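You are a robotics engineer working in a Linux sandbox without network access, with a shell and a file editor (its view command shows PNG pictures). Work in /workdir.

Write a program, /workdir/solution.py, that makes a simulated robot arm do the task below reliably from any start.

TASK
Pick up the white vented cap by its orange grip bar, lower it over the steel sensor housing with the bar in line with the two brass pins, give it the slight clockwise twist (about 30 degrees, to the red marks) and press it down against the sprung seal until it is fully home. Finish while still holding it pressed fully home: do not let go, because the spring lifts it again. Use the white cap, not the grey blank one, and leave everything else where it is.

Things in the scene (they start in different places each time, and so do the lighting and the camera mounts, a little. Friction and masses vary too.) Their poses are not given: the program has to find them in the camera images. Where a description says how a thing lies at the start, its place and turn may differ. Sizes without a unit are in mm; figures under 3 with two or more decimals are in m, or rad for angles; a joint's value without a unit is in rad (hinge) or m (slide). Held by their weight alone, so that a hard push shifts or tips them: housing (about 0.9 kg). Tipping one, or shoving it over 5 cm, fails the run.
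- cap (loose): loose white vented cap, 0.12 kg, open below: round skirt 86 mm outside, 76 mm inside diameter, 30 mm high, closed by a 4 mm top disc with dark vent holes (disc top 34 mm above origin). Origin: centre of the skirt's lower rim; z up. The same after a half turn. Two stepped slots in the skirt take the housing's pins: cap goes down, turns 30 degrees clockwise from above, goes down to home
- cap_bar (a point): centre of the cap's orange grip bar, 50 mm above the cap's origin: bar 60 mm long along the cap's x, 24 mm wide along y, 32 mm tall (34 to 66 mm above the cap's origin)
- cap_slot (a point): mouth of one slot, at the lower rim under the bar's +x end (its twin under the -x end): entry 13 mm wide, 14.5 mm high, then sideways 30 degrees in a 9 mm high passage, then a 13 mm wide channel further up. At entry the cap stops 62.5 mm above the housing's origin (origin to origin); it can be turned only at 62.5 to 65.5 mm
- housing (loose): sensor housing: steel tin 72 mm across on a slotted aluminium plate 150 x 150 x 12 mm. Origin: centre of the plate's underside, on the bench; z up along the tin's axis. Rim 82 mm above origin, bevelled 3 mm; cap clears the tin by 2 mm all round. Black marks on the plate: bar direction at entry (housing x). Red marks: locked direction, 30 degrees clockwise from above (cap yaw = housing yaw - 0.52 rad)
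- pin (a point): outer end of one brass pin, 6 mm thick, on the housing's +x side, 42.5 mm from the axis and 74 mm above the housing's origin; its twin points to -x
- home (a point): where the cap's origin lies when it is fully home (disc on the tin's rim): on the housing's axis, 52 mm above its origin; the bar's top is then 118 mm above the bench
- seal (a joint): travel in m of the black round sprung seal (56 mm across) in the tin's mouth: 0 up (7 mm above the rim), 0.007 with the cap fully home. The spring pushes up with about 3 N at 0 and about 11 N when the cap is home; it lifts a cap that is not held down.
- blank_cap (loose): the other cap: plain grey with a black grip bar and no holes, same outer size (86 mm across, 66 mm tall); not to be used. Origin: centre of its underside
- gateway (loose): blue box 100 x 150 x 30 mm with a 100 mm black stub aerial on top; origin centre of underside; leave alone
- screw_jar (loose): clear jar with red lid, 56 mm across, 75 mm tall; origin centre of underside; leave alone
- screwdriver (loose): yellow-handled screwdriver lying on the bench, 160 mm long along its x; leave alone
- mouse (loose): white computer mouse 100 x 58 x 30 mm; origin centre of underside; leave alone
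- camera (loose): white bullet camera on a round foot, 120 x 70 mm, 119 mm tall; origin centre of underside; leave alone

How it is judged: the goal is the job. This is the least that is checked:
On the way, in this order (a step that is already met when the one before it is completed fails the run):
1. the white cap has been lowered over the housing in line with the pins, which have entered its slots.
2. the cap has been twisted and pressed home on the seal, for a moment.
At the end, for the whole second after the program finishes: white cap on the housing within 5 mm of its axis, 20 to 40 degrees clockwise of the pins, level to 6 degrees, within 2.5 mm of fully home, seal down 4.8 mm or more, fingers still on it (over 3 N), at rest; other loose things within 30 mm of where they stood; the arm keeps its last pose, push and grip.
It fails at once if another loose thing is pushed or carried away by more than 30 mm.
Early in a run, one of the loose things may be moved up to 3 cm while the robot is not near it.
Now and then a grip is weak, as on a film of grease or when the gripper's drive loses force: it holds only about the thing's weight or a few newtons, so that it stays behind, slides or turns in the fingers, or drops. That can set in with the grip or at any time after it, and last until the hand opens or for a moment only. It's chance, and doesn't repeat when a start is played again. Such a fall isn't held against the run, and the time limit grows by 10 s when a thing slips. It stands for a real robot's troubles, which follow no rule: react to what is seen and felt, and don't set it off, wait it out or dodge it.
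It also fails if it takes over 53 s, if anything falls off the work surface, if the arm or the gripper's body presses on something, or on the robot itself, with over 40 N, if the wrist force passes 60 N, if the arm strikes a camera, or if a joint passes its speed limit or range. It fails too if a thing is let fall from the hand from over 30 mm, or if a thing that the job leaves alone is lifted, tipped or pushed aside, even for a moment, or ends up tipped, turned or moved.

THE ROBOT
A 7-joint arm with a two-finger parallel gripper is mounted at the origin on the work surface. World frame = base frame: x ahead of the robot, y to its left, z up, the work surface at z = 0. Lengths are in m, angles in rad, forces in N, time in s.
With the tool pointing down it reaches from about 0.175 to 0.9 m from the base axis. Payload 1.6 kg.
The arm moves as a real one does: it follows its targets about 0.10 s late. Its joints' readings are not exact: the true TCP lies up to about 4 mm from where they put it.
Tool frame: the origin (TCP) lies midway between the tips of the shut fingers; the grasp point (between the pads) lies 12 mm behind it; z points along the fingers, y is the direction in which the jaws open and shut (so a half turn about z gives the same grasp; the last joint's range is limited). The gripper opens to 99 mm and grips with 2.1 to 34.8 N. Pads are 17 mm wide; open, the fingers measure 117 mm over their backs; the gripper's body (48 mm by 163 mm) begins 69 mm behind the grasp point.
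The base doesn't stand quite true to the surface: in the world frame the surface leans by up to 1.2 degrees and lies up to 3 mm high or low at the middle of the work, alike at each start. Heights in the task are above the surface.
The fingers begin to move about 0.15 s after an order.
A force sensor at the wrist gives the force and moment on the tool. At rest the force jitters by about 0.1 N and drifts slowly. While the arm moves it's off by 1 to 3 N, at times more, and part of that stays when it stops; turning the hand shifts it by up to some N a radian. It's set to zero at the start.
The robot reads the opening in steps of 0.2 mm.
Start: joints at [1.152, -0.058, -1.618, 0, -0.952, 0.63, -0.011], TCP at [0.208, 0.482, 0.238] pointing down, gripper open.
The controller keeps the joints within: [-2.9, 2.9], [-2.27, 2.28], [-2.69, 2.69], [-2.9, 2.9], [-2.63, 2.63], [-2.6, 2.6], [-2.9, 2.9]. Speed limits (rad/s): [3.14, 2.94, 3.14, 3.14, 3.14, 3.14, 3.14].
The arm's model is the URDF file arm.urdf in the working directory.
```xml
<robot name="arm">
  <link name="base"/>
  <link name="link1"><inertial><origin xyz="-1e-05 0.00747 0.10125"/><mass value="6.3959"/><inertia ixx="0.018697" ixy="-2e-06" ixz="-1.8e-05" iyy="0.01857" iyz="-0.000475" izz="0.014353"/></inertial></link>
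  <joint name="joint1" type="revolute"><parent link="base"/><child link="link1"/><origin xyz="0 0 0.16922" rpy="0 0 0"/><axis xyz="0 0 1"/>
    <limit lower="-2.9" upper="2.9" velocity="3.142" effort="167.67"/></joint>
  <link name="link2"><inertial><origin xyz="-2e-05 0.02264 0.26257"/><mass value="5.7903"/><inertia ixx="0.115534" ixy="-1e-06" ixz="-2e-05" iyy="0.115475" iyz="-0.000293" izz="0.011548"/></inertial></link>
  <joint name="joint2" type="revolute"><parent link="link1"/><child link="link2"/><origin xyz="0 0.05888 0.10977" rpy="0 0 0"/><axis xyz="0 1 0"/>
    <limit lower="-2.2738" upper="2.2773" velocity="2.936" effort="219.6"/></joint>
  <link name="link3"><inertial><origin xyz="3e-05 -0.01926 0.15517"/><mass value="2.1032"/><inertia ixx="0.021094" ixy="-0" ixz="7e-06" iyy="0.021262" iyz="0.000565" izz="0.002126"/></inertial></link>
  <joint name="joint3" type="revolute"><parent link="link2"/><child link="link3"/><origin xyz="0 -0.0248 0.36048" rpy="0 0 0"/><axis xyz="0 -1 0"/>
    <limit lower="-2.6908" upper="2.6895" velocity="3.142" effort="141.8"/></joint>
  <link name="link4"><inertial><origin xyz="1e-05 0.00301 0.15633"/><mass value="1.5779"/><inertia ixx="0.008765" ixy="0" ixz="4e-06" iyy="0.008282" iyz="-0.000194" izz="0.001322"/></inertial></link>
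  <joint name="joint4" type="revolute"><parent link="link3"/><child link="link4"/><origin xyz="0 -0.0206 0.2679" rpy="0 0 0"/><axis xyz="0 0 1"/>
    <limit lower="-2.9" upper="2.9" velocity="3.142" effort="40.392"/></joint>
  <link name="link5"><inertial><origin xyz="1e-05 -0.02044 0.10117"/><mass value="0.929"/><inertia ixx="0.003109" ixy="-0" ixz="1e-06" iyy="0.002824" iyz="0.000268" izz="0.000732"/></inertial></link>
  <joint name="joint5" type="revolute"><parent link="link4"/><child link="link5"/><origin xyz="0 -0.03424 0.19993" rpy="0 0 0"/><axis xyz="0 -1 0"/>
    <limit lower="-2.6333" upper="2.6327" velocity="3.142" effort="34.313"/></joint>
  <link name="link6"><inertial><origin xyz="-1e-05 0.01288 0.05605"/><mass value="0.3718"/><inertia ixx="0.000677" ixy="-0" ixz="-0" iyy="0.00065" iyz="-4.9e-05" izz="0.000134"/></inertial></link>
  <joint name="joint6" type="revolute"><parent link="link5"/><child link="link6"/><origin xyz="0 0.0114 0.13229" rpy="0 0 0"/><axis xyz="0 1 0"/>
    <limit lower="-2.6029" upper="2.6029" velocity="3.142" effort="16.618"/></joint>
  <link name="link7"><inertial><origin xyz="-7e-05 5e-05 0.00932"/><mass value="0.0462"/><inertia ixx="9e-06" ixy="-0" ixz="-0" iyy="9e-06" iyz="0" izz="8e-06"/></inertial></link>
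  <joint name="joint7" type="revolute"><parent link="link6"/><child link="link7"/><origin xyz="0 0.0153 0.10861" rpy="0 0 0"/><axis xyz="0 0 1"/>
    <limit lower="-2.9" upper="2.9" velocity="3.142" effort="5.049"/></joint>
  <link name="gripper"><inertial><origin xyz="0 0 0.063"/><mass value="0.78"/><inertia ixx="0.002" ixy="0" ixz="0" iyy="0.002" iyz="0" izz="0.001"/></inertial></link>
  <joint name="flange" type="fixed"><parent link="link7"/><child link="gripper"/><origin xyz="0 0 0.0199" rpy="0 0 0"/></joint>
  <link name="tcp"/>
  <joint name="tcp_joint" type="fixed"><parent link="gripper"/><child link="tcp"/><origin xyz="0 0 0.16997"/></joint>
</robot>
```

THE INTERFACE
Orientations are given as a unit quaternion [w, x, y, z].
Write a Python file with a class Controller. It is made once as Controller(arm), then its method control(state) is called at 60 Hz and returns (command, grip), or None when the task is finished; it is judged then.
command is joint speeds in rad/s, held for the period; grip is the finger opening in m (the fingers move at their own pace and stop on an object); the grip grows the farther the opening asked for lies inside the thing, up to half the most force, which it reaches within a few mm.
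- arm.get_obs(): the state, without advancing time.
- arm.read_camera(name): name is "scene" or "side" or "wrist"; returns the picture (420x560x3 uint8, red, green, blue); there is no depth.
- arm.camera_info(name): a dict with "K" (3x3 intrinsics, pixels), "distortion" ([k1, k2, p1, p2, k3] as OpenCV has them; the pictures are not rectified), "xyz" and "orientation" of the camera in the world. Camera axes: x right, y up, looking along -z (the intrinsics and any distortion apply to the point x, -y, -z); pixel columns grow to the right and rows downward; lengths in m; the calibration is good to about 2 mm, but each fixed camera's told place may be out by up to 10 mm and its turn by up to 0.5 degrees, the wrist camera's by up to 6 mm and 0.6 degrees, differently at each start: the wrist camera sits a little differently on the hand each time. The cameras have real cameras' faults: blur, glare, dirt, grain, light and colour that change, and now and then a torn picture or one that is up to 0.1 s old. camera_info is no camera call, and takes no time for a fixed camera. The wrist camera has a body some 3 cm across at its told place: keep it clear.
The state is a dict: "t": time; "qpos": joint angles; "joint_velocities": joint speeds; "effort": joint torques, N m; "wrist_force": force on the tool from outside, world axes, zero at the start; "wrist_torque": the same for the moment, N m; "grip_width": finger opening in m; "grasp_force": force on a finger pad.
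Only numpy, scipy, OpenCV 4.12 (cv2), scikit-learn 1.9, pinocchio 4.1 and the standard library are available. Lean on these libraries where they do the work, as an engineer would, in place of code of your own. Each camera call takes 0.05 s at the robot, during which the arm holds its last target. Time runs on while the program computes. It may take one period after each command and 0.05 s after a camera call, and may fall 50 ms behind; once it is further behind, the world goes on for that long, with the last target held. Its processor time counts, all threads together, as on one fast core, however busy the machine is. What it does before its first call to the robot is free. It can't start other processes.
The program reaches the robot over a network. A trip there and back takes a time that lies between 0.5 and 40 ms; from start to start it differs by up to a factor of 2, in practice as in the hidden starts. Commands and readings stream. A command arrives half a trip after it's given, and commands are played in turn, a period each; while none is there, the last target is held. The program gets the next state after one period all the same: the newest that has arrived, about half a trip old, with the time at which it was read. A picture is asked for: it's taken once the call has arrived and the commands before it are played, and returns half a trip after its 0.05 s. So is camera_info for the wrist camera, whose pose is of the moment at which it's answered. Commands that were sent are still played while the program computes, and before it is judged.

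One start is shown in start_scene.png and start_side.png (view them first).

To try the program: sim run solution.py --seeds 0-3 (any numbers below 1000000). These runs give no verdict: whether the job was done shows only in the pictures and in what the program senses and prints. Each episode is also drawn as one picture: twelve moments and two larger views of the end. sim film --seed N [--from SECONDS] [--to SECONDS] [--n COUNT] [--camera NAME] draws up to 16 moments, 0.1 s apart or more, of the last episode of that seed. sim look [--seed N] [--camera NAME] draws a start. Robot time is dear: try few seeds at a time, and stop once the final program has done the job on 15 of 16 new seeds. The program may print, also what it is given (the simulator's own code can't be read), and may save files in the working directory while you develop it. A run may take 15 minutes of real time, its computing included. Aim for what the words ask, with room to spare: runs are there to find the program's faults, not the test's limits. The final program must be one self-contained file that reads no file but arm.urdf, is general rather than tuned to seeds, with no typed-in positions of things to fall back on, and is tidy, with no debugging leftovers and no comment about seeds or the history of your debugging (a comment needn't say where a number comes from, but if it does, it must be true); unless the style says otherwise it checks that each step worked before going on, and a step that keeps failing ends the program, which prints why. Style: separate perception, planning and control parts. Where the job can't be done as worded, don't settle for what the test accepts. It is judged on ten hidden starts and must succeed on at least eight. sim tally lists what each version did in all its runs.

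View /workdir/start_scene.png

View /workdir/start_side.png

```bash
cd /workdir; ls -la; sim --help; sim run --help; sim look --help; sim film --help; nproc; which python python3; python3 -c "import cv2, pinocchio, scipy; print(cv2.__version__)"
```

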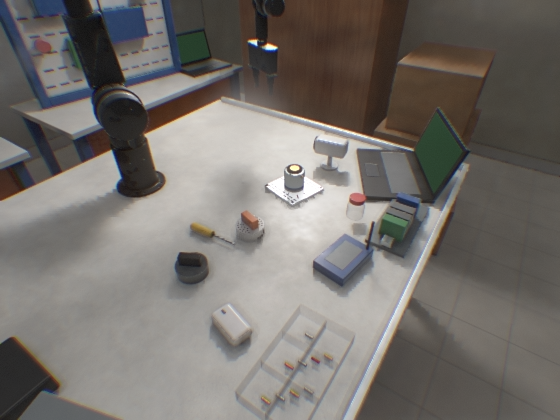

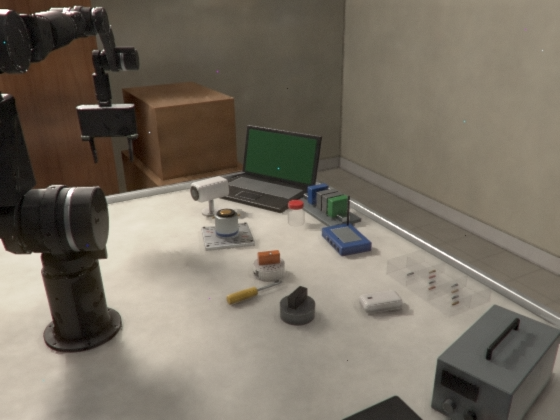

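```text
total 580
drwxr-xr-x  3 agent agent   4096 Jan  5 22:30 .
drwxr-xr-x 23 root  root    4096 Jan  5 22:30 ..
-rw-r--r--  1 agent agent   3472 Jan  1  1970 arm.urdf
drwxr-xr-x  2 agent agent   4096 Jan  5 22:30 pics
-rw-r--r--  1 agent agent 290374 Jan  1  1970 start_scene.png
-rw-r--r--  1 agent agent 286648 Jan  1  1970 start_side.png
usage: sim [-h] {run,look,film,tally} ...

positional arguments:
  {run,look,film,tally}

options:
  -h, --help            show this help message and exit
usage: sim run [-h] [--seeds SEEDS] [--film] program

positional arguments:
  program

options:
  -h, --help     show this help message and exit
  --seeds SEEDS
  --film
usage: sim look [-h] [--seed SEED] [--camera CAMERA]

options:
  -h, --help       show this help message and exit
  --seed SEED
  --camera CAMERA
usage: sim film [-h] [--seed SEED] [--from START] [--to STOP] [--n N]
                [--camera CAMERA]

options:
  -h, --help       show this help message and exit
  --seed SEED
  --from START
  --to STOP
  --n N
  --camera CAMERA
4
/bin/python
/bin/python3
4.12.0
```

```bash
cd /workdir; for s in 1 2 3 4 5 6; do sim look --seed $s; done; sim look --seed 1 --camera wrist; ls pics; sim tally
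```

```text
picture: /workdir/pics/look_1.png
picture: /workdir/pics/look_2.png
picture: /workdir/pics/look_3.png
picture: /workdir/pics/look_4.png
picture: /workdir/pics/look_5.png
picture: /workdir/pics/look_6.png
picture: /workdir/pics/look_7.png
look_1.png
look_2.png
look_3.png
look_4.png
look_5.png
look_6.png
look_7.png
no runs yet
```

```bash
cd /workdir; python -c "
import cv2,numpy as np
I=[cv2.imread(f'pics/look_{i}.png') for i in range(1,8)]
print([i.shape for i in I])
cv2.imwrite('m.png',np.vstack([np.hstack(I[:3]),np.hstack(I[3:6])]))"
```

View /workdir/m.png

View /workdir/pics/look_7.png

```text
[(420, 560, 3), (420, 560, 3), (420, 560, 3), (420, 560, 3), (420, 560, 3), (420, 560, 3), (420, 560, 3)]
```

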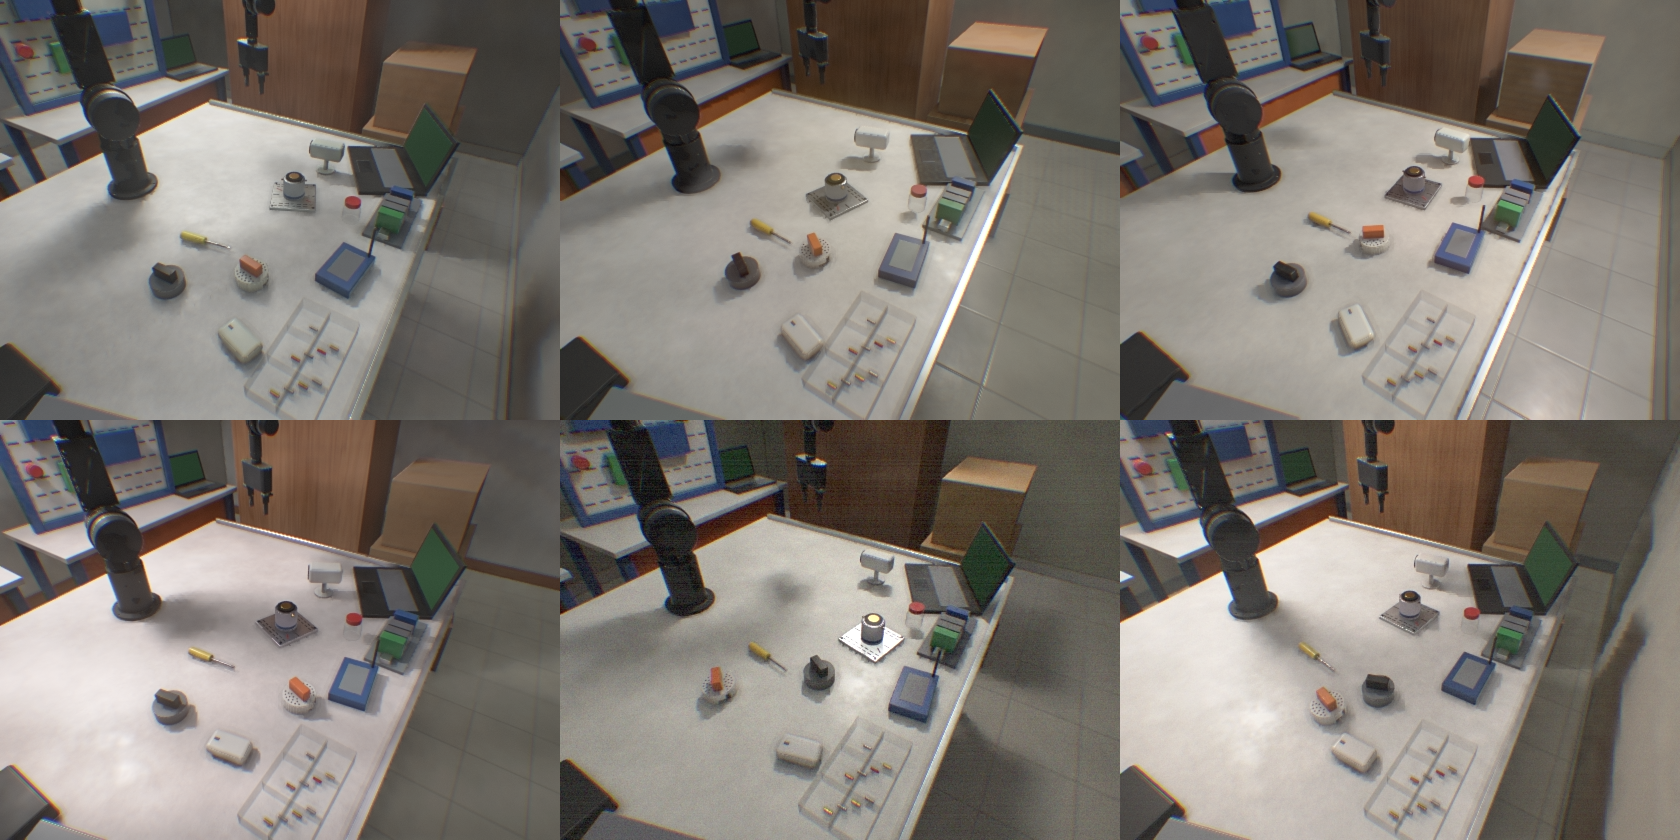

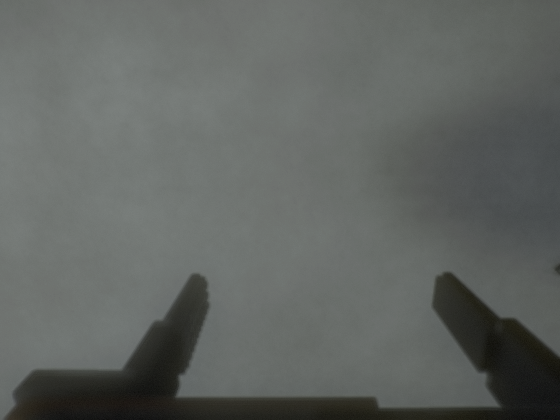

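```bash
cd /workdir; mkdir -p d; cat > p0.py <<'E'
import numpy as np, pinocchio as pin, pickle, time
from scipy.spatial.transform import Rotation as Ro
np.set_printoptions(precision=4,suppress=True)
class Controller:
    def __init__(s,arm):
        s.arm=arm
        m=pin.buildModelFromUrdf('arm.urdf');d=m.createData()
        o=arm.get_obs();print(o)
        pin.framesForwardKinematics(m,d,np.array(o['qpos']));T=d.oMf[m.getFrameId('tcp')];print(T)
        for n in['scene','side','wrist']:
            c=arm.camera_info(n);print(n,c)
        R=Ro.from_quat(c['orientation'],scalar_first=True).as_matrix()
        print(T.rotation.T@R,T.rotation.T@(np.array(c['xyz'])-T.translation))
    def control(s,st): return None
E
sim run p0.py --seeds 1-2
```

```text
seed 1: ran (1.32 s)
  peaks (forces smoothed over 0.04 s; joint_speed as a share of its limit): {'wrist_N': 0.02, 'joint_speed': 0.0}
  printed:
    {'t': 0.0, 'qpos': array([ 1.1517, -0.0572, -1.6177,  0.    , -0.9519,  0.6298, -0.0113]), 'joint_velocities': array([-0.0006, -0.0002,  0.001 ,  0.0007,  0.0001,  0.001 ,  0.0002]), 'effort': array([  0.0702, -19.1383,  22.3997,  -0.4544,   1.5342,   0.0243,
             0.0558]), 'wrist_force': array([0., 0., 0.]), 'wrist_torque': array([ 0.0024, -0.0055,  0.0016]), 'grasp_force': 0.0, 'grip_width': 0.09910200000000001}
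      R =
       -0.396582    -0.917999 -0.000316546
       -0.917999     0.396582 -0.000589262
     0.000666479  5.68978e-05           -1
      p = 0.208131 0.481843 0.238257
    
    scene {'K': array([[341.8625,   0.    , 283.56  ],
           [  0.    , 341.3812, 212.1163],
           [  0.    ,   0.    ,   1.    ]]), 'distortion': array([-0.0551,  0.0623, -0.0006,  0.0009, -0.0206]), 'xyz': array([ 0.9789, -0.6105,  0.6828]), 'orientation': array([0.867 , 0.4234, 0.1079, 0.2395])}
    side {'K': array([[528.0333,   0.    , 295.25  ],
           [  0.    , 528.0333, 222.6833],
           [  0.    ,   0.    ,   1.    ]]), 'distortion': array([-0.0103,  0.    ,  0.    ,  0.    ,  0.    ]), 'xyz': array([-0.0786, -1.1351,  0.731 ]), 'orientation': array([ 0.8155,  0.5161, -0.1309, -0.2271])}
    wrist {'K': array([[381.815 ,   0.    , 282.7375],
           [  0.    , 381.29  , 211.2938],
           [  0.    ,   0.    ,   1.    ]]), 'distortion': array([-0.0551,  0.0614, -0.0003,  0.0012, -0.0211]), 'xyz': array([0.22  , 0.563 , 0.3885]), 'orientation': array([ 0.9681, -0.1473,  0.0304, -0.2004])}
    [[ 0.0004 -0.955  -0.2967]
     [-1.     -0.0004  0.0001]
     [-0.0002  0.2967 -0.955 ]] [-0.0791  0.0213 -0.1503]
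seed 2: ran (1.32 s)
  peaks (forces smoothed over 0.04 s; joint_speed as a share of its limit): {'wrist_N': 0.02, 'joint_speed': 0.0}
  printed:
    {'t': 0.0, 'qpos': array([ 1.1517, -0.0572, -1.6177,  0.0001, -0.952 ,  0.6298, -0.0113]), 'joint_velocities': array([ 0.0003,  0.0001,  0.0007, -0.0003, -0.    ,  0.0007,  0.    ]), 'effort': array([  0.0608, -19.1949,  22.3076,  -0.5284,   1.4961,   0.0048,
            -0.0099]), 'wrist_force': array([0., 0., 0.]), 'wrist_torque': array([ 0.0006,  0.0032, -0.0017]), 'grasp_force': 0.0, 'grip_width': 0.09910200000000001}
      R =
       -0.396574    -0.918003  -0.00033381
       -0.918003     0.396574 -0.000599582
     0.000682798  6.86595e-05           -1
      p = 0.208116 0.481843  0.23826
    
    scene {'K': array([[341.8625,   0.    , 283.56  ],
           [  0.    , 341.3812, 212.1163],
           [  0.    ,   0.    ,   1.    ]]), 'distortion': array([-0.0551,  0.0623, -0.0006,  0.0009, -0.0206]), 'xyz': array([ 0.9922, -0.5809,  0.707 ]), 'orientation': array([0.8759, 0.4003, 0.1171, 0.2428])}
    side {'K': array([[528.0333,   0.    , 295.25  ],
           [  0.    , 528.0333, 222.6833],
           [  0.    ,   0.    ,   1.    ]]), 'distortion': array([-0.0103,  0.    ,  0.    ,  0.    ,  0.    ]), 'xyz': array([-0.0814, -1.1288,  0.7534]), 'orientation': array([ 0.8203,  0.5089, -0.1449, -0.217 ])}
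    wrist {'K': array([[381.815 ,   0.    , 282.7375],
           [  0.    , 381.29  , 211.2938],
           [  0.    ,   0.    ,   1.    ]]), 'distortion': array([-0.0551,  0.0614, -0.0003,  0.0012, -0.0211]), 'xyz': array([0.22  , 0.563 , 0.3885]), 'orientation': array([ 0.9681, -0.1473,  0.0304, -0.2004])}
    [[ 0.0004 -0.955  -0.2967]
     [-1.     -0.0004  0.0001]
     [-0.0002  0.2967 -0.955 ]] [-0.0791  0.0213 -0.1503]
2 run
```

```bash
cd /workdir; cat > p1.py <<'E'
import numpy as np, pinocchio as pin, pickle, time, cv2
from scipy.spatial.transform import Rotation as Ro
np.set_printoptions(precision=4,suppress=True)
def proj(c,P):
    R=Ro.from_quat(c['orientation'],scalar_first=True).as_matrix()@np.diag([1,-1,-1])
    Q=(P-c['xyz'])@R; x=Q[...,0]/Q[...,2];y=Q[...,1]/Q[...,2];r=x*x+y*y;k=c['distortion'];f=1+r*(k[0]+r*(k[1]+r*k[4]))
    return (x*f*c['K'][0,0]+c['K'][0,2]).astype('f'),(y*f*c['K'][1,1]+c['K'][1,2]).astype('f')
def coarse(V):
    X,Y=np.meshgrid(np.arange(.2,.9,.003),np.arange(-.5,.5,.003))
    S=[];O=[]
    r=np.hypot(*np.mgrid[-12:13,-12:13])*3
    T=np.where((r>15)&(r<29),0,1).astype('f')
    for im,c in V:
        w=cv2.remap(im,*proj(c,np.dstack([X,Y,X*0+.089])),1).astype('f')
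        s=cv2.matchTemplate(np.pad(w[...,0],12,'edge'),T,cv2.TM_CCOEFF_NORMED)
        S.append(cv2.GaussianBlur(cv2.dilate(s,np.ones((7,7))),(0,0),2))
        w=cv2.remap(im,*proj(c,np.dstack([X,Y,X*0+.055])),1)
        h=cv2.cvtColor(w,cv2.COLOR_RGB2HSV)
        O.append(cv2.GaussianBlur(cv2.inRange(h,(5,100,80),(16,255,255)).astype('f'),(0,0),5))
    a=np.argmax(S[0]+S[1]);b=np.argmax(O[0]*O[1])
    return np.array([X.flat[a],Y.flat[a]]),np.array([X.flat[b],Y.flat[b]])
class Controller:
    def __init__(s,arm):
        s.arm=arm
        s.m=pin.buildModelFromUrdf('arm.urdf');s.d=s.m.createData();s.f=s.m.getFrameId('tcp')
        s.q=np.array(arm.get_obs()['qpos']);s.g=s.run();s.D=[];s.L=[]
    def fk(s,q):
        pin.framesForwardKinematics(s.m,s.d,q);return s.d.oMf[s.f].copy()
    def move(s,p,yaw,T):
        p0=s.p.copy();y0=s.yaw;n=int(T*60)
        for i in range(n+25):
            u=min(1,(i+1)/n);u=u**3*(10-15*u+6*u*u)
            s.p=p0+(p-p0)*u;s.yaw=y0+(yaw-y0)*u
            R=Ro.from_euler('z',s.yaw).as_matrix()@np.diag([-1,1,-1])
            q=s.q.copy()
            for k in range(2):
                F=s.fk(q);J=pin.computeFrameJacobian(s.m,s.d,q,s.f,pin.LOCAL_WORLD_ALIGNED)
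                e=np.r_[s.p-F.translation,pin.log3(R@F.rotation.T)]
                q=q+np.linalg.pinv(J,1e-3)@e
            v=(q-s.q)*60;s.q=q
            yield v,0.099
    def snap(s,n,tag):
        im=s.arm.read_camera(n);c=s.arm.camera_info(n)
        s.D.append(dict(n=n,tag=tag,im=im,c=c,q=s.st['qpos'],T=s.fk(s.st['qpos']).homogeneous));return im,c
    def run(s):
        F=s.fk(s.q);s.p=F.translation.copy();s.yaw=np.arctan2(-F.rotation[1,0],-F.rotation[0,0])
        h,c=coarse([s.snap('scene','0'),s.snap('side','0')]);print(h,c)
        def at(xy,z,yaw,back): return np.r_[xy+back*np.array([np.cos(yaw),np.sin(yaw)]),z],yaw
        for tag,a,T in [('h',at(h,.22,1.5,.02),1.8),('h',at(h,.15,1.5,.04),.7),('h',at(h,.15,0,.04),1.3),('h',at(h,.15,-1.5,.04),1.3),('c',at(c,.2,0,.02),1.5),('c',at(c,.12,0,.04),.8)]:
            yield from s.move(*a,T);s.snap('wrist',tag)
        s.snap('scene','1');s.snap('side','1')
        pickle.dump((s.D,s.L),open('d/p1_%d_%d.pkl'%(h[0]*1000,c[0]*1000),'wb'))
    def control(s,st):
        s.st=st;s.L.append((st,s.q.copy()))
        return next(s.g,None)
E
time sim run p1.py --seeds 3-5; ls d
```

```text
seed 3: ran (11.95 s)
  peaks (forces smoothed over 0.04 s; joint_speed as a share of its limit): {'wrist_N': 0.8, 'joint_speed': 0.75}
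  printed:
    [0.53  0.202] [ 0.563 -0.062]
seed 4: ran (11.97 s)
  peaks (forces smoothed over 0.04 s; joint_speed as a share of its limit): {'wrist_N': 0.79, 'joint_speed': 0.72}
  printed:
    [0.512 0.175] [ 0.707 -0.065]
seed 5: ran (11.93 s)
  peaks (forces smoothed over 0.04 s; joint_speed as a share of its limit): {'wrist_N': 0.92, 'joint_speed': 0.87}
  printed:
    [0.653 0.151] [ 0.404 -0.245]
seed 3 drawn, picture: /workdir/pics/film_5_3.png
seed 4 drawn, picture: /workdir/pics/film_5_4.png
seed 5 drawn, picture: /workdir/pics/film_5_5.png
3 run
p1_512_707.pkl
p1_530_563.pkl
p1_653_404.pkl

real	0m29.021s
user	0m0.043s
sys	0m0.012s
```

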